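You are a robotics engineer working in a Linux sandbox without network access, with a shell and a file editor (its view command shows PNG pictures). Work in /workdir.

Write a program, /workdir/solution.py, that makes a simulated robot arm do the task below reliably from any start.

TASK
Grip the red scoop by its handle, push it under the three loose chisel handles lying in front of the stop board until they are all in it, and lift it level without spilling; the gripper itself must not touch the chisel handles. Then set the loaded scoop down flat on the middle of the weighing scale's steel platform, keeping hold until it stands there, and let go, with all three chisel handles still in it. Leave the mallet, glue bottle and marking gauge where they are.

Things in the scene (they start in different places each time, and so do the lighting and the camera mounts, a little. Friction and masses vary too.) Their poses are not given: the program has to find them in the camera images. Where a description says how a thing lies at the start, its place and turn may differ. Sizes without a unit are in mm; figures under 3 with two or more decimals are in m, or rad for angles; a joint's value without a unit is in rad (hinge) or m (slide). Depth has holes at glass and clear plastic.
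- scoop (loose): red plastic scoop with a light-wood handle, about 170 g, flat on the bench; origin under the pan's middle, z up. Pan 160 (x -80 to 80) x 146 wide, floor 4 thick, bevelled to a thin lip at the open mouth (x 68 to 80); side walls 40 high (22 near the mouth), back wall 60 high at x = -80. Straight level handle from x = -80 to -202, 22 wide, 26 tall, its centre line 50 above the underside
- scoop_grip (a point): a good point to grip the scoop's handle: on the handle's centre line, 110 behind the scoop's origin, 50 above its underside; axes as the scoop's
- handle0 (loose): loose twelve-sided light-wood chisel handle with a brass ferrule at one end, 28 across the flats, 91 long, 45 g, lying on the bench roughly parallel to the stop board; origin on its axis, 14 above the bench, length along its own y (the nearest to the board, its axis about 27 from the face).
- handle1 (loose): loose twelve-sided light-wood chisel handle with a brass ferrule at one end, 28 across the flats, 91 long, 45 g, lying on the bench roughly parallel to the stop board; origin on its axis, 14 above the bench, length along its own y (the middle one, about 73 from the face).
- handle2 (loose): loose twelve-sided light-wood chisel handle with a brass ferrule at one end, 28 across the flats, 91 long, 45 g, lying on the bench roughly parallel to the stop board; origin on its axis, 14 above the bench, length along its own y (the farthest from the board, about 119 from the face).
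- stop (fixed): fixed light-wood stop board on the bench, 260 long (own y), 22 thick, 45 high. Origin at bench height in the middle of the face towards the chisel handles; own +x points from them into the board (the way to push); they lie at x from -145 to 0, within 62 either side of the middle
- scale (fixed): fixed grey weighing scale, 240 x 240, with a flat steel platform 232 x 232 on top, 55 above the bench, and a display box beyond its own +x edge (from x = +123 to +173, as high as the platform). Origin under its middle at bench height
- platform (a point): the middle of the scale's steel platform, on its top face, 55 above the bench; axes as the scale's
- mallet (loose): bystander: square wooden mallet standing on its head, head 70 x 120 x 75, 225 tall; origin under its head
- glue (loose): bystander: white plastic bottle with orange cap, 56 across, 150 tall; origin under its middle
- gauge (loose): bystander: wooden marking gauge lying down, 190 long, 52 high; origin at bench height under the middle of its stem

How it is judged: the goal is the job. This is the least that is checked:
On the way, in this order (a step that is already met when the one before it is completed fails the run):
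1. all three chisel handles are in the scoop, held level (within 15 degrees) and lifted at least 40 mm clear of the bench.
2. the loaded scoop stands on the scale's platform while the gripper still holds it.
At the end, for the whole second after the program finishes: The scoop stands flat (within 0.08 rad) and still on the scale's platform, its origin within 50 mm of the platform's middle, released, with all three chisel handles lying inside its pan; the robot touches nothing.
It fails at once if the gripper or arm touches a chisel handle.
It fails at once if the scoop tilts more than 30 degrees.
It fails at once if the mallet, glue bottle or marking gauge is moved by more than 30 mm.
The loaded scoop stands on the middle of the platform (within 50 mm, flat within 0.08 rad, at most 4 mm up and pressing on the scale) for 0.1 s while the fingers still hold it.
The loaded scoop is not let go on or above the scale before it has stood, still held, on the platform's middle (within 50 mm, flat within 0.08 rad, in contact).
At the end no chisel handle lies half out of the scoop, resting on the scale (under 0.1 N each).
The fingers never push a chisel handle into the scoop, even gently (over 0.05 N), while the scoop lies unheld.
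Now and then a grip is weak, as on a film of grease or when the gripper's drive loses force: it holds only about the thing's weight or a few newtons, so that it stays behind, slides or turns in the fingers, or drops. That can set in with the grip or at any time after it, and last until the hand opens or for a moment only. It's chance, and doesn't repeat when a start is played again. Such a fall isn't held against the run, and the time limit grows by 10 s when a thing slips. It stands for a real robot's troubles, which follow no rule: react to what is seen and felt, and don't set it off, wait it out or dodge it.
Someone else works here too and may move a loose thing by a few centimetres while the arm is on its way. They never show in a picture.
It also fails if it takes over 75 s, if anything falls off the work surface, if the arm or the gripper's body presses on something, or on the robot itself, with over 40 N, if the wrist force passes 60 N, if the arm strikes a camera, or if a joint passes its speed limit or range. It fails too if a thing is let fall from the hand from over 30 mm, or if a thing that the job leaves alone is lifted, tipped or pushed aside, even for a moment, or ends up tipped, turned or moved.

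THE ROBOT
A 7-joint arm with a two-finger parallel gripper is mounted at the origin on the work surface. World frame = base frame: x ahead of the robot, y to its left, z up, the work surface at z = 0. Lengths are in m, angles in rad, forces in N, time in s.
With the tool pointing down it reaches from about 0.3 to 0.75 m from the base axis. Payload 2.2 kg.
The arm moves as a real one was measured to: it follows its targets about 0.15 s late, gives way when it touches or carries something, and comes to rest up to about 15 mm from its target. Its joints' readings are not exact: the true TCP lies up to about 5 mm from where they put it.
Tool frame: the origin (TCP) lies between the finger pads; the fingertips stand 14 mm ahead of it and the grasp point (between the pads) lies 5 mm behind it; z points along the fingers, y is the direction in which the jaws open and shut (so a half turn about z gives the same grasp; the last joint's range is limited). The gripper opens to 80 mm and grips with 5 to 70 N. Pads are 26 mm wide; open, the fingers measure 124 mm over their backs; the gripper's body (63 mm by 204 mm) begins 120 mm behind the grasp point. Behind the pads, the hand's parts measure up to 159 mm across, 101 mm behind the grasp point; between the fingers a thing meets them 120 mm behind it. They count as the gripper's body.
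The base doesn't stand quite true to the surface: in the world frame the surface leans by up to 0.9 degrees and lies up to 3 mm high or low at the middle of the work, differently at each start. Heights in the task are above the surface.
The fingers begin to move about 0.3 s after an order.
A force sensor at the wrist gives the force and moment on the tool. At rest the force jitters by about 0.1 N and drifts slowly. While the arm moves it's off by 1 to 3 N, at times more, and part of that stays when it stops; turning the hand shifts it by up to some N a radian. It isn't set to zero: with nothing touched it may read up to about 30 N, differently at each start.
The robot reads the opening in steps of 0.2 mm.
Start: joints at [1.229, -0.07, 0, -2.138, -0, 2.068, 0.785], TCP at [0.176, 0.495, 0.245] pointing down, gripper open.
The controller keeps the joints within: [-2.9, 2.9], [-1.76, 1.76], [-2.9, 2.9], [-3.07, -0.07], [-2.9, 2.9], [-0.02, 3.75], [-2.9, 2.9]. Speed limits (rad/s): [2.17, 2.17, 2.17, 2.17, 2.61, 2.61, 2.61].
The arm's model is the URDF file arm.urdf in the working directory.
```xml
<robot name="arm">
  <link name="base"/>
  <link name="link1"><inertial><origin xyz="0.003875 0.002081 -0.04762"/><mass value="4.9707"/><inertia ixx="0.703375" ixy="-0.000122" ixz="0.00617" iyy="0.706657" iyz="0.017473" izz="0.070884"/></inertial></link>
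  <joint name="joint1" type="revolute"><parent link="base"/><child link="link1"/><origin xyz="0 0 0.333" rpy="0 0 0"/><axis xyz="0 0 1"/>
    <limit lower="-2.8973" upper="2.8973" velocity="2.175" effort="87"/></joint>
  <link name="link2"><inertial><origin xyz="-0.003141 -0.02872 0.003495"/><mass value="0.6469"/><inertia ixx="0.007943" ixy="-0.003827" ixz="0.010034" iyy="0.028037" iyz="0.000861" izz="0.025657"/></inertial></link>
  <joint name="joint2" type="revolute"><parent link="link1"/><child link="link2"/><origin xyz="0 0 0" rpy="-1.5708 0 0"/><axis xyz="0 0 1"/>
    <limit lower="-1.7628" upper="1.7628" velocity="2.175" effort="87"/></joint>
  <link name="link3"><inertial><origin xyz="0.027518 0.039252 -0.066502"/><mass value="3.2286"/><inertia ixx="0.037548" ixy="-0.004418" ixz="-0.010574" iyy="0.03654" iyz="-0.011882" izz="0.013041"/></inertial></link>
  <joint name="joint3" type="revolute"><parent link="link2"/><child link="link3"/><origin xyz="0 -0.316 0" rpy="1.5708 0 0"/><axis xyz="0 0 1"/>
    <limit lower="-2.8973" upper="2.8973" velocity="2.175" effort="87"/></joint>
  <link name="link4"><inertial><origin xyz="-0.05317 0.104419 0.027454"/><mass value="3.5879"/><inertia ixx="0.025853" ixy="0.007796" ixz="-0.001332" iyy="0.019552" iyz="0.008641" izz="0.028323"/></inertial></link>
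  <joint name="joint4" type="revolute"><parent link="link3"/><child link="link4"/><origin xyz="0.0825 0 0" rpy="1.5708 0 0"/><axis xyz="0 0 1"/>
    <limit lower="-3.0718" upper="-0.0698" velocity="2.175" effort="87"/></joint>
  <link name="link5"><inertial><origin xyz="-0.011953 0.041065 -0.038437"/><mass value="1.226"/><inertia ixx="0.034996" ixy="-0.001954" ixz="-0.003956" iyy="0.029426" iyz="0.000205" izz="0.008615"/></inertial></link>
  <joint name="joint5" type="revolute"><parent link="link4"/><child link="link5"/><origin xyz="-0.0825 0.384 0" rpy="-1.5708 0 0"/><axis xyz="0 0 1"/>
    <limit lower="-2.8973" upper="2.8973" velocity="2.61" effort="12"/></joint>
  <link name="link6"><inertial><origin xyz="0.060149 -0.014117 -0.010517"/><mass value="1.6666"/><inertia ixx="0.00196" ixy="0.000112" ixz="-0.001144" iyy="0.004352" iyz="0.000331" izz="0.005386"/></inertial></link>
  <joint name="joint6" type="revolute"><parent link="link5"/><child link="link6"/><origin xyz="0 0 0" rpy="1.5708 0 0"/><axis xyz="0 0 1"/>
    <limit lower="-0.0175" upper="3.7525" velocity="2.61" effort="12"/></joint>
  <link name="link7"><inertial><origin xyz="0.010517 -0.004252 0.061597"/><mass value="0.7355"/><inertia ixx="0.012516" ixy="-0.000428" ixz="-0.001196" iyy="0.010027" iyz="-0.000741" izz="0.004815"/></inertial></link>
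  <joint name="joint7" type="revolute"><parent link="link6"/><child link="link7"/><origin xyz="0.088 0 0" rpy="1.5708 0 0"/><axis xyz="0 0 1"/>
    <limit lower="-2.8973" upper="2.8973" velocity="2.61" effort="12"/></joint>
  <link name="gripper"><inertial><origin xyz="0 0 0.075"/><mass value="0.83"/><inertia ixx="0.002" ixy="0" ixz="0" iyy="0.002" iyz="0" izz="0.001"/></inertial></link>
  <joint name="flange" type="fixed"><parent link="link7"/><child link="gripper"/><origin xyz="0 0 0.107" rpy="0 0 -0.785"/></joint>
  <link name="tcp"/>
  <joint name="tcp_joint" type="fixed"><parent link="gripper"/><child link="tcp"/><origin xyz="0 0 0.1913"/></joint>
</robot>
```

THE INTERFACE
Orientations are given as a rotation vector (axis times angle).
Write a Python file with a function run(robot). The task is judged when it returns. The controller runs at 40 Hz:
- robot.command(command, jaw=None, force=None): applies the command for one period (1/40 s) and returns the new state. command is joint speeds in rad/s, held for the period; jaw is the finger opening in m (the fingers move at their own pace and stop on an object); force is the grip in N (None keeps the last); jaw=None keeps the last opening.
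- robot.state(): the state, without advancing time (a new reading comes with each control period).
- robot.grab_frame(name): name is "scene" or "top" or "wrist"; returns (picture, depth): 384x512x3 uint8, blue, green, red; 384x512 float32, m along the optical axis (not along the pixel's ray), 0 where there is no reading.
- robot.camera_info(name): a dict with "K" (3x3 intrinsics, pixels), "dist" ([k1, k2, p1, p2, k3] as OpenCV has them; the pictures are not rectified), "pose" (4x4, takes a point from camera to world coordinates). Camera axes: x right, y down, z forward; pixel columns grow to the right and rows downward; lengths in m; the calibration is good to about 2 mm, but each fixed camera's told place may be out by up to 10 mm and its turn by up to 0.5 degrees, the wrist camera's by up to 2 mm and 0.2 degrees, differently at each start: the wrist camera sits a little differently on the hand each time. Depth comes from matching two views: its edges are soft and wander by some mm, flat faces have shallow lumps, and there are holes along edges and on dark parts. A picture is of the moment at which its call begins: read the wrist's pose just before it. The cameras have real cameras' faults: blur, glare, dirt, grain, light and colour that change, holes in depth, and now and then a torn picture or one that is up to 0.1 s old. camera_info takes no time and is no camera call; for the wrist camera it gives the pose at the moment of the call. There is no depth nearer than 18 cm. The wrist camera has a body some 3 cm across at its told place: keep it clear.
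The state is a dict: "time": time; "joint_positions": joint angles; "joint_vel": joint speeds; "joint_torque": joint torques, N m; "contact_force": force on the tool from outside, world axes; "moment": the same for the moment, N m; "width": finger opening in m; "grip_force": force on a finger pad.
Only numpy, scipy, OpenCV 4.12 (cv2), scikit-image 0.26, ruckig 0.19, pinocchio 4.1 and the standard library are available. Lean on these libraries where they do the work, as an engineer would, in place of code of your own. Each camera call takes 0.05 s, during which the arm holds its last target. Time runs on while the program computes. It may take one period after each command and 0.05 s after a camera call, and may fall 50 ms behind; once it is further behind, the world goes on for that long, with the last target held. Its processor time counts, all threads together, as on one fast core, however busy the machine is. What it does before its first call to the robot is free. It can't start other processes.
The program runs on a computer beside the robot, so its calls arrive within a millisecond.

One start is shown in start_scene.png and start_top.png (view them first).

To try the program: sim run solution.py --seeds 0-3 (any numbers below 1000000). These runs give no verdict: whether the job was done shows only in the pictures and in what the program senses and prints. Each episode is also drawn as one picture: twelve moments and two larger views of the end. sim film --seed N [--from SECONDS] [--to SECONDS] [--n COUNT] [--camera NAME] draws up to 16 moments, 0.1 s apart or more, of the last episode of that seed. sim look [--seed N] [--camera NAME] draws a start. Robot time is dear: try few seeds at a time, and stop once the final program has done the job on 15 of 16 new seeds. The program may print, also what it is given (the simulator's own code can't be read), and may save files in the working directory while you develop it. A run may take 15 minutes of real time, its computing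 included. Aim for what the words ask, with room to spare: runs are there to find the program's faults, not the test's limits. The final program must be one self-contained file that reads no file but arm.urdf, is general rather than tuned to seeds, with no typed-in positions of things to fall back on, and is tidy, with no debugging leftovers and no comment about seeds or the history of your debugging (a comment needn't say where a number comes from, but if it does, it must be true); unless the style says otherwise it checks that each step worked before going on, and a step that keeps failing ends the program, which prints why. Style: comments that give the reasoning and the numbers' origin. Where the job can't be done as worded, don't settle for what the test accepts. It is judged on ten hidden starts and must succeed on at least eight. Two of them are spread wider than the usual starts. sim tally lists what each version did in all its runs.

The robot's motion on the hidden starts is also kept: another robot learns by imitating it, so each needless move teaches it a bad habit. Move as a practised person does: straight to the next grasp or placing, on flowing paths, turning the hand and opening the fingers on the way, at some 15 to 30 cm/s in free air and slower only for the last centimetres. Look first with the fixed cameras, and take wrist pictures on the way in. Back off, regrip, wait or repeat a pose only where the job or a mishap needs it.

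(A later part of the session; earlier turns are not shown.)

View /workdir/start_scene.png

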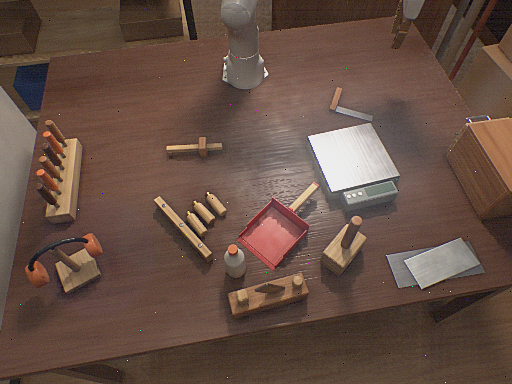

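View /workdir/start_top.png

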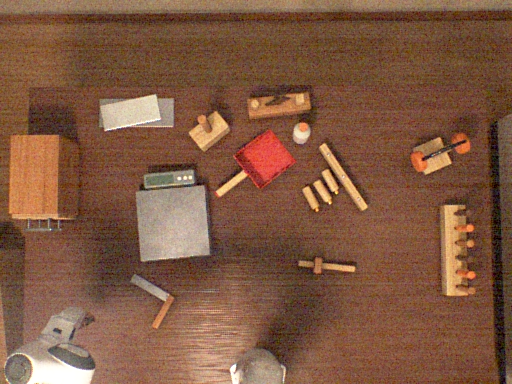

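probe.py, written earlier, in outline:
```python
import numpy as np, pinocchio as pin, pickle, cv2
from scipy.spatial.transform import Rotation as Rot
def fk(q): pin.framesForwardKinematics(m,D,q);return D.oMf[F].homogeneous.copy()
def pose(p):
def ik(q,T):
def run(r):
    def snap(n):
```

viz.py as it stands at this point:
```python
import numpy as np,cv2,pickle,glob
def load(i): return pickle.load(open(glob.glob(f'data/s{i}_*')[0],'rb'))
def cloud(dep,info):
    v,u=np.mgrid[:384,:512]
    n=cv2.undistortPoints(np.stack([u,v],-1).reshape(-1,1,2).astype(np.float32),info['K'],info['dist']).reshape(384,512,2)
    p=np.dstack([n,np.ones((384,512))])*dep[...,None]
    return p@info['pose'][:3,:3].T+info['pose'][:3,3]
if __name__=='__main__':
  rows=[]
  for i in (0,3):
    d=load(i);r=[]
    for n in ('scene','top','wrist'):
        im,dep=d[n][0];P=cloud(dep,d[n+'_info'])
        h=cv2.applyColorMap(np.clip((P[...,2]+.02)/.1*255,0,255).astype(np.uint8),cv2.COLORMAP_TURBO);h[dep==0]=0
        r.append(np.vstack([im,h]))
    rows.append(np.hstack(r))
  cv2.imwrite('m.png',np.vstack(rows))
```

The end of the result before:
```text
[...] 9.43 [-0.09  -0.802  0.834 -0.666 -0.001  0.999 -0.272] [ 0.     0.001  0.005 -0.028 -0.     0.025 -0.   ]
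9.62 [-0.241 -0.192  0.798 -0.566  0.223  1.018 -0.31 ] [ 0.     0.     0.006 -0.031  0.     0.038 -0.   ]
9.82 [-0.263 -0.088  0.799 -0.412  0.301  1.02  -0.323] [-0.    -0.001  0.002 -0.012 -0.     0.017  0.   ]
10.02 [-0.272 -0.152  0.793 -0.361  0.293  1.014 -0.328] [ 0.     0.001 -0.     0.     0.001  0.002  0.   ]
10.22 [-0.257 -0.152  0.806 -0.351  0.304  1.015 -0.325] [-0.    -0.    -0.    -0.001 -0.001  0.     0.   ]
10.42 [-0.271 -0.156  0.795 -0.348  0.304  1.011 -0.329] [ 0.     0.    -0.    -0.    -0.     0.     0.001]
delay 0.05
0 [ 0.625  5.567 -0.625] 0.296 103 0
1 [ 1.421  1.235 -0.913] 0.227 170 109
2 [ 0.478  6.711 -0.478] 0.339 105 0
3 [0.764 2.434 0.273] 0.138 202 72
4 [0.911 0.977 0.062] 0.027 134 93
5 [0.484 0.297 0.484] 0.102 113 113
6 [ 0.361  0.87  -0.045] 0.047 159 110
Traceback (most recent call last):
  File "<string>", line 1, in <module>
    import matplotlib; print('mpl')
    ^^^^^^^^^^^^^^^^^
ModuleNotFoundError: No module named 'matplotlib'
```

```bash
cd /workdir; cat > armsim.py <<'E'
import pickle,numpy as np,collections
from probe import *
np.set_printoptions(precision=2,suppress=True,linewidth=200)
Kx=np.diag([750,750,750,15,15,15.]);Kq=np.diag([40,30,50,25,35,25,10.]);Dx=np.diag([37,37,37,2,2,2.]);Dq=np.diag([4,6,5,5,3,2,1.])
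fc=np.array([1.05,1.45,.8,.7,.9,.9,.37]);bias=np.array([0,-.95,0,.3,.07,.1,-.05])
class Arm:
    def __init__(s,q,delay=.065):
        s.q=q.copy();s.v=np.zeros(7);s.t=q.copy();s.h=collections.deque([q.copy()]*int(delay/.005+.5-2))
    def step(s,qd):
        J=pin.computeFrameJacobian(m,D,s.q,F,pin.LOCAL_WORLD_ALIGNED).copy();J[:3]+=np.cross(J[3:].T,-.1913*fk(s.q)[:3,2]).T
        M=pin.crba(m,D,s.q)+np.eye(7)*.1;K=J.T@Kx@J+Kq;B=J.T@Dx@J+Dq
        for i in range(5):
            s.h.append(qd.copy());d=s.h.popleft();A=M+.005*B;b=M@s.v+.005*(K@(d-s.q)-bias)
            for it in range(4):
                for j in range(7):
                    r=b[j]-A[j]@s.v+A[j,j]*s.v[j];s.v[j]=np.sign(r)*max(abs(r)-.005*fc[j],0)/A[j,j]
            s.q=s.q+.005*s.v
        return s.q
if __name__=='__main__':
    log,fr=pickle.load(open('probe.pkl','rb'))
    a=Arm(log[0][1]['joint_positions']);E=[];tp=0
    for q,s in log:
        for _ in range(round((s['time']-tp)*40)-1):a.step(qp)
        E.append(a.step(q)-s['joint_positions']);tp=s['time'];qp=q
    print('model rms deg',np.degrees(np.sqrt(np.mean(np.square(E),0))))
    mj=lambda u:(lambda u:10*u**3-15*u**4+6*u**5)(np.clip(u,0,1))
    q=log[0][0];T=fk(q);p0=np.r_[T[:3,3],np.arctan2(T[1,0],T[0,0])]
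    S=[(0,2.8,[.3,-.47,0,-1.9]),(1.2,2.4,[0,0,-.195,0]),(4.4,.9,[0,0,.05,0]),(4.7,1.5,[.05,.02,0,-.9]),(5.8,.9,[0,0,-.05,0]),(6.7,2.2,[0,-.15,0,0])]
    R=[]
    for k in range(380):
        q=ik(q,pose(p0+sum(np.array(d)*mj((k/40-t0)/T) for t0,T,d in S)));R.append(q)
    for kp,ki,lag,kd in [(0,0,6,0),(0,4,6,0),(1,4,6,0),(1,8,6,0),(1,8,5,0),(1.5,8,5,0),(2,10,5,0),(1,12,5,0),(2,16,5,.1),(3,20,5,.15)]:
        a=Arm(R[0]);I=np.zeros(7);qm=R[0];E=[];ep=0
        for k in range(380):
            ref=R[max(k-1-lag,0)];e=ref-qm;I+=ki*e/40
            A,B=fk(ref),fk(qm);E.append(np.r_[(B-A)[:3]@[.19,0,.05,1]*1e3,(B-A)[:3,3]*1e3,np.degrees(B[2,0])])
            qm=a.step(R[k]+kp*e+I+kd*(e-ep)*40);ep=e
        E=np.array(E);print(kp,ki,lag,kd,'grasp',E[165],'| down',abs(E[260:280]).max(0)[:3],'push',abs(E[280:]).max(0))
E
python3 armsim.py
```

```text
model rms deg [0.29 0.23 0.12 0.25 0.12 0.17 0.29]
0 0 6 0 grasp [-6.51 -3.58 -0.02 -4.64 -1.88  1.42 -0.44] | down [11.59  3.81  2.9 ] push [9.19 6.62 3.96 6.59 6.13 1.96 0.75]
0 4 6 0 grasp [ 0.02 -0.17  0.44  0.09 -0.08  0.44 -0.  ] | down [13.67  2.31  2.55] push [4.22 3.61 1.95 3.51 3.32 2.88 0.44]
1 4 6 0 grasp [0.29 0.39 0.66 0.25 0.37 0.6  0.02] | down [4.63 3.7  1.97] push [4.05 4.12 2.27 2.87 3.9  2.78 0.31]
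1 8 6 0 grasp [ 3.03 46.2  -0.76 -2.94 37.83  0.2  -0.29] | down [1264.32  761.75  953.42] push [1346.96 1097.16 1380.25 1253.28  803.6  1219.67   57.07]
1 8 5 0 grasp [ 2.78 38.45  0.   -2.54 31.05  0.81 -0.25] | down [1061.53  779.39  681.24] push [1438.   1100.28 1317.45 1393.97  889.53 1152.83   55.19]
1.5 8 5 0 grasp [-749.08   56.     85.05 -473.7  -204.08  -14.26    4.41] | down [1106.16  747.1   886.2 ] push [1449.37 1181.27 1405.48 1357.57  912.22 1271.4    56.56]
2 10 5 0 grasp [-575.47  223.1   828.22 -605.64   85.7   699.49   35.33] | down [1001.77  652.97 1056.45] push [1439.84 1211.84 1352.29 1453.92  859.33 1209.32   57.26]
1 12 5 0 grasp [-1287.94   -79.18  -275.61 -1168.16    -8.66  -372.16    23.24] | down [1337.42  807.15  775.29] push [1414.96 1301.64 1310.3  1439.34 1026.16 1179.31   57.  ]
2 16 5 0.1 grasp [-151.38 -404.11  588.4   -98.48 -476.27  373.21   39.49] | down [1104.16 1016.34 1009.74] push [1443.19 1009.06  975.74 1345.7   727.53  924.32   56.81]
3 20 5 0.15 grasp [-919.87 -148.24 -618.   -796.07 -404.17 -530.21  -29.19] | down [1167.58 1096.08  887.26] push [1555.02 1140.73 1301.74 1484.62  832.3  1097.1    55.86]
```

```bash
cd /workdir; cat > tune.py <<'E'
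from armsim import *
import armsim
log,fr=pickle.load(open('probe.pkl','rb'))
mj=lambda u:(lambda u:10*u**3-15*u**4+6*u**5)(np.clip(u,0,1))
q=log[0][0];T=fk(q);p0=np.r_[T[:3,3],np.arctan2(T[1,0],T[0,0])]
S=[(0,2.8,[.3,-.47,0,-1.9]),(1.2,2.4,[0,0,-.195,0]),(4.4,.9,[0,0,.05,0]),(4.7,1.5,[.05,.02,0,-.9]),(5.8,.9,[0,0,-.05,0]),(6.7,2.2,[0,-.15,0,0])]
R=[]
for k in range(381):
    q=ik(q,pose(p0+sum(np.array(d)*mj((k/40-t0)/T) for t0,T,d in S)));R.append(q)
w=lambda a,b:np.array([a]*4+[b]*3)
for kp,ki,lag,ff in [(w(.5,1),w(3,6),6,0),(w(.5,1.5),w(3,8),6,0),(w(.5,1.5),w(3,8),5,0),(w(.7,1.5),w(4,8),6,0),(w(.5,2),w(4,10),6,0),(w(.5,1),w(3,6),6,.8),(w(.5,1),w(3,6),5,.8),(w(.5,1.5),w(3,6),5,.8),(w(.5,1),w(3,6),6,1.3)]:
  for dl in (.065,.09):
    a=Arm(R[0],dl);I=np.zeros(7);qm=R[0];E=[];f=0
    for k in range(380):
        ref=R[max(k-1-lag,0)];e=ref-qm;I+=ki*e/40
        A,B=fk(ref),fk(qm);E.append(np.r_[(B-A)[:3]@[.19,0,.05,1]*1e3,(B-A)[:3,3]*1e3,np.degrees(B[2,0])])
        J=pin.computeFrameJacobian(m,D,qm,F,pin.LOCAL_WORLD_ALIGNED).copy();J[:3]+=np.cross(J[3:].T,-.1913*fk(qm)[:3,2]).T
        v=(R[k+1]-R[k])*40;f+=.4*(ff*np.linalg.solve(J.T@Kx@J+Kq,fc*np.tanh(v/.02))-f)
        qm=a.step(R[k]+kp*e+I+f)
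    E=np.array(E);print(kp[[0,6]],ki[[0,6]],lag,ff,'grasp',E[160,3:],'| down',abs(E[260:280]).max(0)[:3],'push',abs(E[280:]).max(0)[[0,1,2,5,6]],'all',abs(E).max(0)[[2,5,6]])
E
python3 tune.py
```

```text
[0.5 1. ] [3 6] 6 0 grasp [1.13 0.45 0.67 0.07] | down [3.1  2.59 2.77] push [3.4  3.39 1.73 2.51 0.39] all [5.09 5.55 0.72]
[0.5 1. ] [3 6] 6 0 grasp [ 1.2   0.15 -0.32  0.06] | down [4.46 3.61 3.86] push [4.02 3.67 1.78 2.24 0.49] all [7.44 6.66 0.78]
[0.5 1.5] [3 8] 6 0 grasp [ 0.45  0.48 -0.02  0.09] | down [5.15 2.23 2.83] push [4.25 4.17 2.1  3.89 0.54] all [7.03 7.02 0.55]
[0.5 1.5] [3 8] 6 0 grasp [ 2.86 -0.81 -0.86  0.16] | down [5.76 4.41 3.96] push [6.27 3.76 2.24 2.94 0.59] all [8.56 6.81 1.28]
[0.5 1.5] [3 8] 5 0 grasp [ 0.67  0.03 -0.86  0.12] | down [5.26 2.77 3.56] push [4.54 3.54 1.75 3.52 0.55] all [8.37 7.75 0.64]
[0.5 1.5] [3 8] 5 0 grasp [ 2.31 -1.03 -1.98  0.13] | down [7.57 4.31 4.85] push [5.82 2.76 2.76 2.35 0.39] all [9.93 8.69 1.27]
[0.7 1.5] [4 8] 6 0 grasp [0.07 0.33 0.16 0.03] | down [4.56 2.31 1.88] push [4.25 3.65 1.07 1.51 0.4 ] all [6.27 6.33 0.59]
[0.7 1.5] [4 8] 6 0 grasp [-0.49 -0.25 -2.9  -0.23] | down [5.67 4.35 3.29] push [5.14 5.91 3.14 3.85 0.56] all [9.6  8.37 1.16]
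[0.5 2. ] [ 4 10] 6 0 grasp [1.42 0.   0.37 0.07] | down [6.86 4.04 3.4 ] push [3.24 3.62 3.3  3.32 0.51] all [8.2  6.48 1.31]
[0.5 2. ] [ 4 10] 6 0 grasp [-25.94  -0.04  -7.35  -3.9 ] | down [1265.83  696.5   674.14] push [1426.17 1042.58 1101.96 1131.15   57.02] all [1130.49 1131.15   57.02]
[0.5 1. ] [3 6] 6 0.8 grasp [0.81 0.05 1.45 0.01] | down [2.19 2.36 1.81] push [2.26 3.04 1.81 1.93 0.31] all [3.27 3.11 0.61]
[0.5 1. ] [3 6] 6 0.8 grasp [ 1.   -0.21  0.43  0.05] | down [1.77 2.2  2.58] push [2.71 1.95 1.4  1.96 0.3 ] all [4.72 4.6  0.69]
[0.5 1. ] [3 6] 5 0.8 grasp [ 1.06 -0.25  0.4   0.05] | down [1.74 2.49 2.38] push [2.53 2.17 1.24 1.83 0.33] all [3.24 3.75 0.5 ]
[0.5 1. ] [3 6] 5 0.8 grasp [ 0.63 -0.91 -0.95  0.04] | down [2.3  1.92 3.71] push [2.89 1.39 1.01 2.06 0.32] all [6.13 6.28 0.54]
[0.5 1.5] [3 6] 5 0.8 grasp [ 1.17 -0.22  0.49  0.04] | down [1.16 2.44 2.65] push [3.01 2.2  0.79 1.57 0.36] all [3.7  4.12 0.47]
[0.5 1.5] [3 6] 5 0.8 grasp [ 0.4  -0.05 -1.28 -0.06] | down [3.13 2.4  4.09] push [3.68 2.56 1.46 2.79 0.41] all [7.77 7.09 0.54]
[0.5 1. ] [3 6] 6 1.3 grasp [ 0.79  0.77  1.72 -0.02] | down [3.08 1.41 2.17] push [2.07 2.88 1.86 1.42 0.16] all [3.62 3.23 0.49]
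[0.5 1. ] [3 6] 6 1.3 grasp [1.25 0.53 0.99 0.04] | down [2.52 1.45 2.19] push [2.82 3.19 1.84 2.71 0.28] all [3.36 3.63 0.51]
```

```bash
cd /workdir; cat > part1.py <<'E'
"""Scoop up three chisel handles against a stop board and set the loaded scoop on the scale.

The top camera finds everything; the wrist camera guides the fingers to the scoop's handle,
measures the bench and the scoop in the hand, and so also calibrates the fixed cameras.
Motions are sums of overlapping smooth strokes, so corners are rounded and a new picture
only adds a small stroke to the motion under way.

A pose is [x, y, z, yaw, pitch, roll] of the scoop's frame over the bench (z = 0 on the
surface, pitch > 0 is lip down). Units: m, rad, N, s.
"""
import itertools
from collections import deque

import cv2
import numpy as np
import pinocchio as pin
from scipy import ndimage
from scipy.spatial.transform import Rotation

cv2.setNumThreads(1)

# Sizes from the task description.
PAN_HALF_LENGTH, PAN_HALF_WIDTH, PAN_FLOOR = 0.080, 0.073, 0.004
GRIP_POINT = np.array([-0.110, 0.0, 0.050])
CHISEL_RADIUS, CHISEL_LENGTH = 0.014, 0.091
BOARD_HALF_LENGTH, BOARD_THICKNESS, BOARD_HEIGHT = 0.130, 0.022, 0.045
SCALE_HALF, SCALE_HEIGHT = 0.120, 0.055


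class Failure(Exception):
    """A step that cannot be done; the message says why."""


# ---------------------------------------------------------------- geometry

def matrix(pose):
    T = np.eye(4)
    T[:3, :3] = Rotation.from_euler("ZYX", pose[3:]).as_matrix()
    T[:3, 3] = pose[:3]
    return T


def vector(T):
    return np.r_[T[:3, 3], Rotation.from_matrix(T[:3, :3]).as_euler("ZYX")]


def flat(x=0.0, y=0.0, z=0.0, yaw=0.0, pitch=0.0):
    return np.array([x, y, z, yaw, pitch, 0.0])


def apply(T, points):
    return points @ T[:3, :3].T + T[:3, 3]


def wrap(angle):
    return (angle + np.pi) % (2 * np.pi) - np.pi


def box(xs, ys, zs):
    return np.array(list(itertools.product(xs, ys, zs)))


def lattice(xs, ys, z):
    """Points on a level grid, x along the rows and y along the columns."""
    x, y = np.meshgrid(xs, ys, indexing="ij")
    return np.dstack([x, y, np.full_like(x, z)])


# ---------------------------------------------------------------- pictures

def sample(image, uv):
    return cv2.remap(image, uv.astype(np.float32), None, cv2.INTER_LINEAR)


def fit_plane(points, tolerances):
    """z = a x + b y + c through most of the points, with an ever tighter band of inliers."""
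    A = np.c_[points[:, :2], np.ones(len(points))]
    plane = np.array([0.0, 0.0, np.median(points[:, 2])])
    for tolerance in tolerances:
        near = abs(points[:, 2] - A @ plane) < tolerance
        if near.sum() < 100:
            return None
        plane = np.linalg.lstsq(A[near], points[near, 2], rcond=None)[0]
    return plane


def plane_frame(plane):
    return matrix([0.0, 0.0, plane[2], 0.0, -np.arctan(plane[0]), np.arctan(plane[1])])


def pixel_rays(info):
    pixels = np.mgrid[:384, :512][::-1].reshape(2, -1).T.astype(np.float32)
    xy = cv2.undistortPoints(pixels[:, None], info["K"], info["dist"]).reshape(384, 512, 2)
    return np.dstack([xy, np.ones((384, 512), np.float32)])


class View:
    """A picture with its depth. `pose` takes camera points to the frame that it is used in."""

    def __init__(self, picture, depth, info, rays):
        # The median removes hot pixels and most of the grain.
        self.colour = cv2.medianBlur(picture, 3).astype(np.float32)
        self.depth, self.rays = depth, rays
        self.K, self.dist, self.pose = info["K"], info["dist"], info["pose"]

    def project(self, points):
        p = apply(np.linalg.inv(self.pose), points)
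        xy = p[..., :2] / np.maximum(p[..., 2:], 0.01)
        r2 = np.minimum((xy ** 2).sum(-1, keepdims=True), 2.0)
        xy = xy * (1 + self.dist[0] * r2 + self.dist[1] * r2 ** 2)
        return xy * np.diag(self.K)[:2] + self.K[:2, 2]

    def points(self, step=1):
        """The points of every step-th pixel, and which of them have a depth reading."""
        depth = self.depth[::step, ::step]
        return apply(self.pose.astype(np.float32), self.rays[::step, ::step] * depth[..., None]), depth > 0

    def heights(self):
        points, valid = self.points()
        return cv2.medianBlur(np.where(valid, points[..., 2], np.float32(0)), 3)

    def bench(self):
        """The bench's frame, from the points within the arm's reach; None if too little shows."""
        points, valid = self.points(5)
        points = points[valid & (abs(points[..., 2]) < 0.04) & (np.hypot(points[..., 0], points[..., 1]) < 0.8)]
        plane = fit_plane(points, (0.02, 0.01, 0.006, 0.004, 0.003)) if len(points) > 500 else None
        return None if plane is None else plane_frame(plane)

    def redness(self):
        """About 0.7 on the scoop, lit or shaded. Browns, wood and orange have their green
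        half way between red and blue, so they stay under 0.3 whatever the light."""
        blue, green, red = cv2.split(self.colour)
        return (red - 2 * green + blue) / (red + 15)

    def woodness(self):
        """High on light wood and brass; low on the dark bench, the red pan and white glare."""
        return self.colour[..., 1] - 0.6 * self.colour[..., 0]


def search(layers, cell, yaws):
    """Best fit of a template of weighted rectangles, as (score, row, column, yaw).

    Each layer is (map, [(x0, x1, y0, y1, weight), ...]) and scores the weighted means of its
    map over the rectangles. Turning the map instead of the template makes them box filters.
    """
    rows, columns = layers[0][0].shape
    size = int(np.hypot(rows, columns))
    best = (-np.inf, 0.0, 0.0, 0.0)
    for yaw in yaws:
        turn = cv2.getRotationMatrix2D((columns / 2, rows / 2), -np.degrees(yaw), 1.0)
        turn[:, 2] += (size - columns) / 2, (size - rows) / 2
        score = np.zeros((size, size), np.float32)
        for image, rectangles in layers:
            pad = int(np.abs(np.array(rectangles)[:, :4]).max() / cell) + 1
            turned = cv2.warpAffine(image, turn + [[0, 0, pad], [0, 0, pad]], (size + 2 * pad,) * 2)
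            for x0, x1, y0, y1, weight in rectangles:
                mean = cv2.blur(turned, (int((y1 - y0) / cell) | 1, int((x1 - x0) / cell) | 1))
                i, j = pad + round((x0 + x1) / 2 / cell), pad + round((y0 + y1) / 2 / cell)
                score = cv2.scaleAdd(mean[i:i + size, j:j + size], weight, score)
        _, value, _, place = cv2.minMaxLoc(score)
        if value > best[0]:
            column, row = cv2.invertAffineTransform(turn) @ [*place, 1.0]
            best = (value, row, column, yaw)
    return best


def outline(view, T, boxes):
    """Points along the silhouette of a union of boxes, with the outward normals in the picture."""
    corners = [view.project(apply(T, b)).astype(np.float32) for b in boxes]
    hulls = [cv2.convexHull(uv, returnPoints=False)[:, 0] for uv in corners]
    points, normals, sides = [], [], []
    for b, uv, hull in zip(boxes, corners, hulls):
        along = uv[np.roll(hull, -1)] - uv[hull]
        out = along[:, ::-1] * [1, -1] / (np.linalg.norm(along, axis=1, keepdims=True) + 1e-9)
        sides.append((out, (out * uv[hull]).sum(1)))
        for first, second, normal in zip(b[hull], b[np.roll(hull, -1)], out):
            n = int(np.linalg.norm(second - first) / 0.006)
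            points.append(first + (second - first) * (np.arange(n)[:, None] + 0.5) / max(n, 1))
            normals.append(np.tile(normal, (n, 1)))
    points, normals = np.vstack(points), np.vstack(normals)
    uv = view.project(apply(T, points))
    keep = ((uv > 3) & (uv < [508, 380])).all(1)
    for out, offset in sides:
        keep &= (((uv + 0.5 * normals) @ out.T) > offset).any(1)
    return points[keep], normals[keep]


def fit_outline(view, feature, boxes, pose, reaches, min_step, free=(0, 1, 3), hidden=None):
    """Move the `free` parts of a pose until its silhouette lies on the edges where `feature`
    falls outwards, searching each of `reaches` (m) in turn along the edge normals.
    Returns the pose and the share of the visible silhouette that lies on such an edge."""
    pose, free, share = np.array(pose), list(free), 0.0
    for reach in reaches:
        T = matrix(pose)
        points, normals = outline(view, T, boxes)
        if len(points) < 12:
            return pose, 0.0
        uv = view.project(apply(T, points))
        per_metre = view.K[0, 0] / np.linalg.norm(view.pose[:3, 3] - pose[:3])
        n = int(reach * per_metre) + 4
        probes = uv[:, None] + np.arange(-n, n + 1)[:, None] * normals[:, None]
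        fall = -ndimage.gaussian_filter1d(sample(feature, probes), 1.2, axis=1, order=1, mode="nearest")
        rows, peak = np.arange(len(uv)), fall[:, 1:-1].argmax(1) + 1
        before, at, after = (fall[rows, peak + k] for k in (-1, 0, 1))
        miss = peak - n + np.clip(0.5 * (after - before) / np.maximum(2 * at - before - after, 1e-6), -1, 1)
        edge = uv + miss[:, None] * normals
        seen = ((edge > 3) & (edge < [508, 380])).all(1)
        if hidden is not None:
            seen &= sample(hidden, edge[None])[0] == 0
        good = seen & (at > min_step)
        if good.sum() < 12:
            return pose, 0.0
        J = np.array([((view.project(apply(matrix(pose + 1e-4 * np.eye(6)[k]), points)) - uv) * normals).sum(1)
                      for k in free]).T / 1e-4
        step, scale = np.zeros(len(free)), float(n)
        for _ in range(6):  # Cauchy weights, narrowed each round, shed false edges
            weight = good / (1 + ((miss - J @ step) / scale) ** 2)
            step = np.linalg.solve(J.T @ (J * weight[:, None]) + 1e3 * np.eye(len(free)), J.T @ (miss * weight))
            scale = max(scale / 2, 1.0)
        pose[free] += step
        share = (good & (abs(miss - J @ step) < max(1.0, 0.002 * per_metre))).sum() / max(seen.sum(), 25)
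    return pose, share


# The scoop's red parts: the low pan, the part with high side walls, and the back wall.
# Where the side walls step down and how thick the back wall is were read off wrist pictures.
PAN_BOXES = [box((-0.080, x), (-PAN_HALF_WIDTH, PAN_HALF_WIDTH), (0.0, z))
             for x, z in ((0.080, 0.003), (0.040, 0.040), (-0.076, 0.060))]
PAN_BOXES += [box((0.040, 0.080), ys, (0.0, 0.022)) for ys in ((-0.073, -0.069), (0.069, 0.073))]
BOARD_BOXES = [box((0.0, BOARD_THICKNESS), (-BOARD_HALF_LENGTH, BOARD_HALF_LENGTH), (0.0, BOARD_HEIGHT))]

# Maps cover the half of the bench in front of the arm, somewhat beyond its reach.
CELL = 0.005
MAP_X, MAP_Y = np.arange(0.10, 0.95, CELL), np.arange(-0.70, 0.70, CELL)


def map_pose(found, first=(0, 0)):
    _, row, column, yaw = found
    return flat(MAP_X[first[0]] + row * CELL, MAP_Y[first[1]] + column * CELL, 0.0, wrap(yaw))


def height_map(view):
    # Rectified at the height of the tops that are searched for, so those show no parallax.
    return sample(view.heights(), view.project(lattice(MAP_X, MAP_Y, 0.05)))


def fit_scoop(view, pose, reaches, free=(0, 1, 3), hidden=None):
    return fit_outline(view, view.redness(), PAN_BOXES, pose, reaches, 0.025, free, hidden)


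def find_scoop(view, heights):
    """The largest red patch is the pan; the raised handle beside it gives the direction."""
    red = sample(view.redness(), view.project(lattice(MAP_X, MAP_Y, 0.02)))
    red = ((red > 0.42) & (heights < 0.08)).astype(np.float32)
    centre = np.array(cv2.minMaxLoc(cv2.blur(red, (31, 31)))[3][::-1])
    first = np.maximum(centre - 48, 0)
    crop = tuple(slice(i, i + 96) for i in first)
    found = search([(red[crop], [(-0.08, 0.08, -0.073, 0.073, 1.0)]),
                    (np.clip(heights[crop] / 0.05, 0, 1), [(-0.20, -0.09, -0.01, 0.01, 0.5),
                                                           (-0.20, -0.10, -0.05, 0.05, -0.5)])],
                   CELL, np.radians(np.arange(0, 360, 12)))
    pose, share = fit_scoop(view, map_pose(found, first), (0.02, 0.01, 0.006))
    return pose if found[0] > 0.7 and share > 0.4 else None


def find_scale(heights):
    """A 240 mm square plateau, 55 mm high."""
    plateau = (abs(heights - SCALE_HEIGHT) < 0.018).astype(np.float32)
    centre = np.array(cv2.minMaxLoc(cv2.blur(plateau, (45, 45)))[3][::-1])
    first = np.maximum(centre - 45, 0)
    crop = tuple(slice(i, i + 90) for i in first)
    found = search([(plateau[crop], [(-0.118, 0.118, -0.118, 0.118, 2.0), (-0.14, 0.14, -0.14, 0.14, -1.4)])],
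                   CELL, np.radians(np.arange(-45, 45, 5)))
    return map_pose(found, first) if found[0] > 0.6 else None


def find_board(view, heights):
    """A narrow 260 mm ridge, bare behind, with low things (the chisel handles) in front."""
    relief = cv2.resize(np.clip(heights / 0.04, 0, 2), None, fx=0.5, fy=0.5, interpolation=cv2.INTER_AREA)
    ridge = np.where(relief > 1.6, 0, np.minimum(relief, 1))
    low = np.where(relief > 0.9, -1, np.minimum(relief, 0.5))
    found = search([(ridge, [(0.0, 0.022, -0.125, 0.125, 1.0)]), (low, [(-0.135, -0.02, -0.04, 0.04, 1.0)]),
                    (relief, [(0.035, 0.06, -0.125, 0.125, -0.7), (-0.05, -0.015, -0.125, 0.125, -0.4)])],
                   2 * CELL, np.radians(np.arange(0, 360, 6)))
    coarse = map_pose((found[0], 2 * found[1] + 0.5, 2 * found[2] + 0.5, found[3]))
    pose, share = fit_outline(view, view.woodness(), BOARD_BOXES, coarse, (0.018, 0.012, 0.006), 3.0)
    return (pose, found[0], share)
E
cat > t1.py <<'E'
from part1 import *
from viz import load
import time,pickle
np.set_printoptions(precision=4,suppress=True,linewidth=200)
def draw(im,v,pose,boxes,z=3,c=(0,255,0)):
    p,n=outline(v,matrix(pose),boxes)
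    for u in v.project(apply(matrix(pose),p)):cv2.circle(im,tuple(((u+.5)*z).astype(int)),1,c,-1)
if __name__=='__main__':
  ims=[]
  for i in range(12):
    d=load(i);I=d['top_info'];rays=pixel_rays(I)
    for k in (1,0):
      t=time.process_time()
      v=View(*d['top'][k],I,rays);v.pose=np.linalg.inv(v.bench())@v.pose;H=height_map(v)
      s=find_scoop(v,H);sc=find_scale(H);b=find_board(v,H)
      print(i,s[[0,1,3]],sc[[0,1,3]],b[0][[0,1,3]],np.round(b[1:],2),round(time.process_time()-t,2))
    I2=d['scene_info'];w=View(*d['scene'][0],I2,pixel_rays(I2));w.pose=np.linalg.inv(w.bench())@w.pose
    s2=fit_scoop(w,s,(.03,.015,.006));b2=fit_outline(w,w.woodness(),BOARD_BOXES,b[0]+s2[0]-s,(.01,.006),3.)
    print('   scene',(s2[0]-s)[[0,1,3]],round(s2[1],2),(b2[0]-b[0])[[0,1,3]],round(b2[1],2))
    im=cv2.resize(d['top'][0][0],None,fx=3,fy=3,interpolation=cv2.INTER_CUBIC)
    draw(im,v,s,PAN_BOXES);draw(im,v,b[0],BOARD_BOXES);draw(im,v,sc,[box((-.12,.12),(-.12,.12),(.05,.055))])
    ims.append(im[400:830,330:1260])
  cv2.imwrite('m.png',np.vstack([np.hstack(ims[k:k+2]) for k in range(0,8,2)]))
  log,fr=pickle.load(open('probe.pkl','rb'));ims=[]
  for n,I,st,f in fr[2:]:
    v=View(*f,I,pixel_rays(I));B=v.bench();v.pose=np.linalg.inv(B)@v.pose;t=time.process_time()
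    p,sh=fit_scoop(v,flat(.5877,-.05,0,-.73),(.05,.03,.012,.005,.003));print(n,vector(B),p,sh,time.process_time()-t)
    if n=='wrist':
        im=cv2.resize(f[0],None,fx=2,fy=2,interpolation=cv2.INTER_CUBIC);draw(im,v,p,PAN_BOXES,2);ims.append(im[:560,200:900])
  cv2.imwrite('m2.png',np.vstack([np.hstack(ims[:2]),np.hstack(ims[2:])]))
E
OMP_NUM_THREADS=1 python3 t1.py
```

View /workdir/m.png

View /workdir/m2.png

```text
0 [ 0.6344 -0.0725 -0.6957] [0.5371 0.2855 0.2618] [ 0.5303 -0.4481 -1.9991] [0.94 0.99] 0.39
0 [ 0.6342 -0.0722 -0.6918] [0.5371 0.2855 0.2618] [ 0.5303 -0.448  -1.9989] [0.99 0.99] 0.33
   scene [-0.0106  0.0014  0.0267] 0.84 [-0.0132  0.0005  0.0071] 0.78
1 [ 0.5366  0.007  -0.7999] [0.5717 0.3212 0.4363] [ 0.6632 -0.2256 -0.9673] [0.98 0.97] 0.27
1 [ 0.5365  0.007  -0.8002] [0.5718 0.3215 0.3491] [ 0.6632 -0.2256 -0.9673] [0.93 0.97] 0.21
   scene [ 0.0131 -0.0183  0.0134] 0.93 [ 0.0072 -0.0182 -0.0266] 0.32
2 [ 0.6535 -0.0147 -0.8463] [0.5068 0.2965 0.3491] [ 0.5798 -0.3001 -1.7576] [0.96 1.  ] 0.33
2 [ 0.6535 -0.0137 -0.8767] [0.5068 0.2965 0.3491] [ 0.5803 -0.3002 -1.7567] [0.93 0.98] 0.32
   scene [-0.0123  0.0092  0.0274] 0.92 [-0.0177  0.0097  0.0091] 0.87
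3 [ 0.5809 -0.0511 -0.7763] [0.4823 0.3123 0.0873] [ 0.4821 -0.2894 -1.6701] [1.01 0.99] 0.34
3 [ 0.5813 -0.0511 -0.7727] [0.4823 0.3123 0.0873] [ 0.482  -0.2893 -1.6699] [0.98 0.99] 0.27
   scene [0.0037 0.0093 0.0058] 0.95 [-0.0025  0.0087  0.0081] 0.98
4 [ 0.5956  0.0029 -0.5248] [0.5575 0.3625 0.    ] [ 0.5965 -0.2743 -1.8685] [0.92 0.96] 0.26
4 [ 0.5957  0.003  -0.5289] [0.5577 0.3627 0.0873] [ 0.5966 -0.2743 -1.8687] [0.92 0.94] 0.27
   scene [-0.0024 -0.0085  0.0297] 0.94 [-0.0198 -0.0061  0.0684] 0.26
5 [ 0.5079  0.0091 -0.9816] [0.6525 0.2875 0.    ] [ 0.6282 -0.2958 -1.6589] [0.98 0.98] 0.31
5 [ 0.5078  0.009  -0.9796] [0.6525 0.2875 0.    ] [ 0.6282 -0.2958 -1.6586] [0.95 0.98] 0.3
   scene [ 0.0008 -0.0073  0.0369] 0.76 [-0.0041 -0.0073  0.0214] 0.75
6 [ 0.6399 -0.0114 -0.6871] [0.6022 0.2812 0.1745] [ 0.5538 -0.3887 -1.6748] [0.97 0.37] 0.17
6 [ 0.6384 -0.0112 -0.6667] [0.6021 0.282  0.1745] [ 0.5545 -0.3892 -1.681 ] [0.99 0.44] 0.16
   scene [0.0097 0.004  0.041 ] 0.86 [-0.0018  0.0036  0.07  ] 0.25
7 [ 0.6991 -0.044  -0.2122] [0.5875 0.3775 0.    ] [ 0.5371 -0.3777 -2.0862] [0.98 0.99] 0.23
7 [ 0.6991 -0.0442 -0.2094] [0.5875 0.3775 0.    ] [ 0.5371 -0.3778 -2.0863] [0.94 0.99] 0.31
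   scene [-0.0125  0.0123 -0.0084] 0.96 [-0.0203  0.0092 -0.0033] 0.99
8 [ 0.5332 -0.0493 -0.4762] [0.5123 0.2873 0.0873] [ 0.4481 -0.3153 -1.5752] [0.94 0.56] 0.31
8 [ 0.5336 -0.0497 -0.473 ] [0.5123 0.2873 0.0873] [ 0.448  -0.3153 -1.5726] [0.96 0.55] 0.31
   scene [0.0136 0.0008 0.0049] 0.92 [ 0.0088  0.0032 -0.0002] 0.74
Traceback (most recent call last):
  File "/workdir/t1.py", line 16, in <module>
    print(i,s[[0,1,3]],sc[[0,1,3]],b[0][[0,1,3]],np.round(b[1:],2),round(time.process_time()-t,2))
            ~^^^^^^^^^
TypeError: 'NoneType' object is not subscriptable
```

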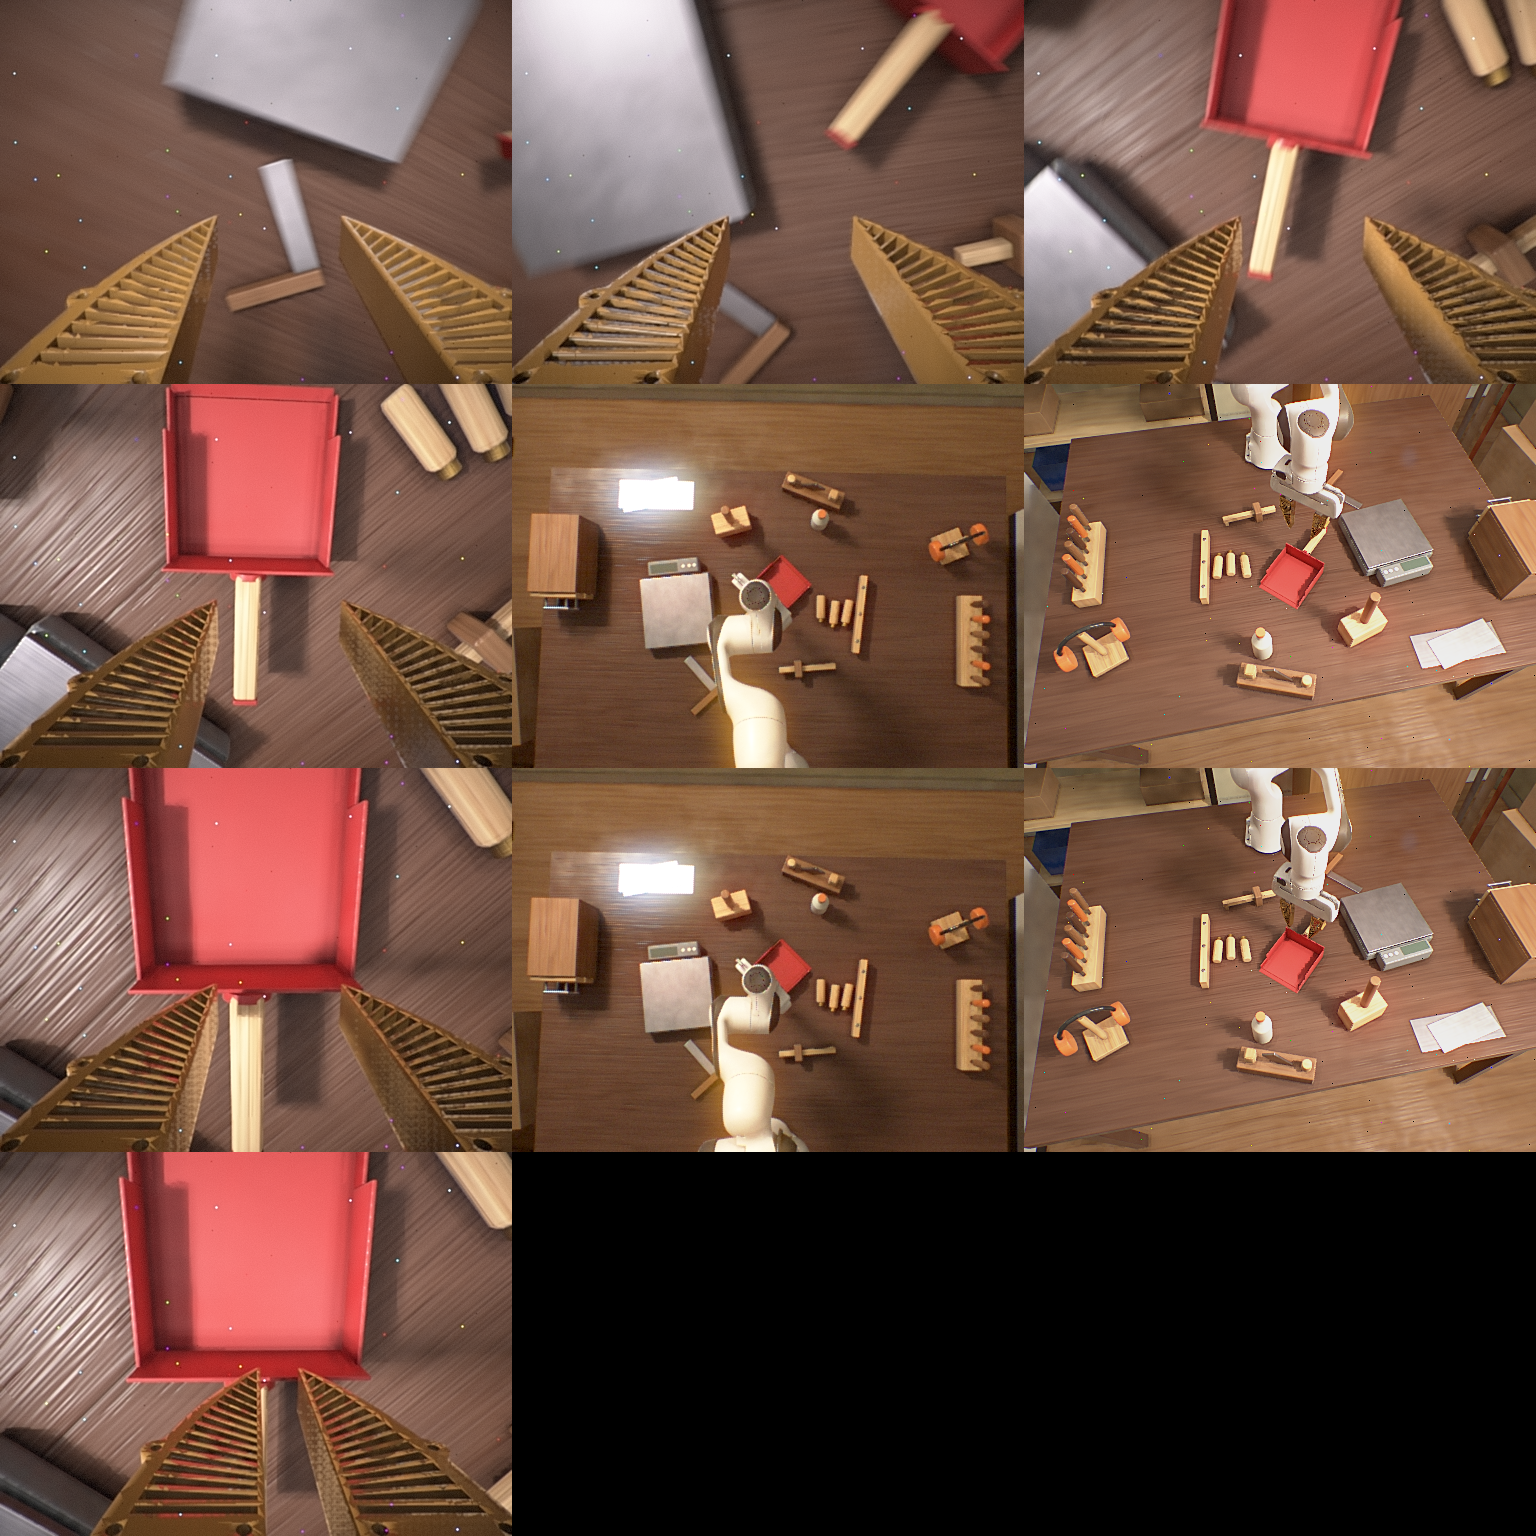

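```text
The path /workdir/m2.png does not exist. Please provide a valid path.
```

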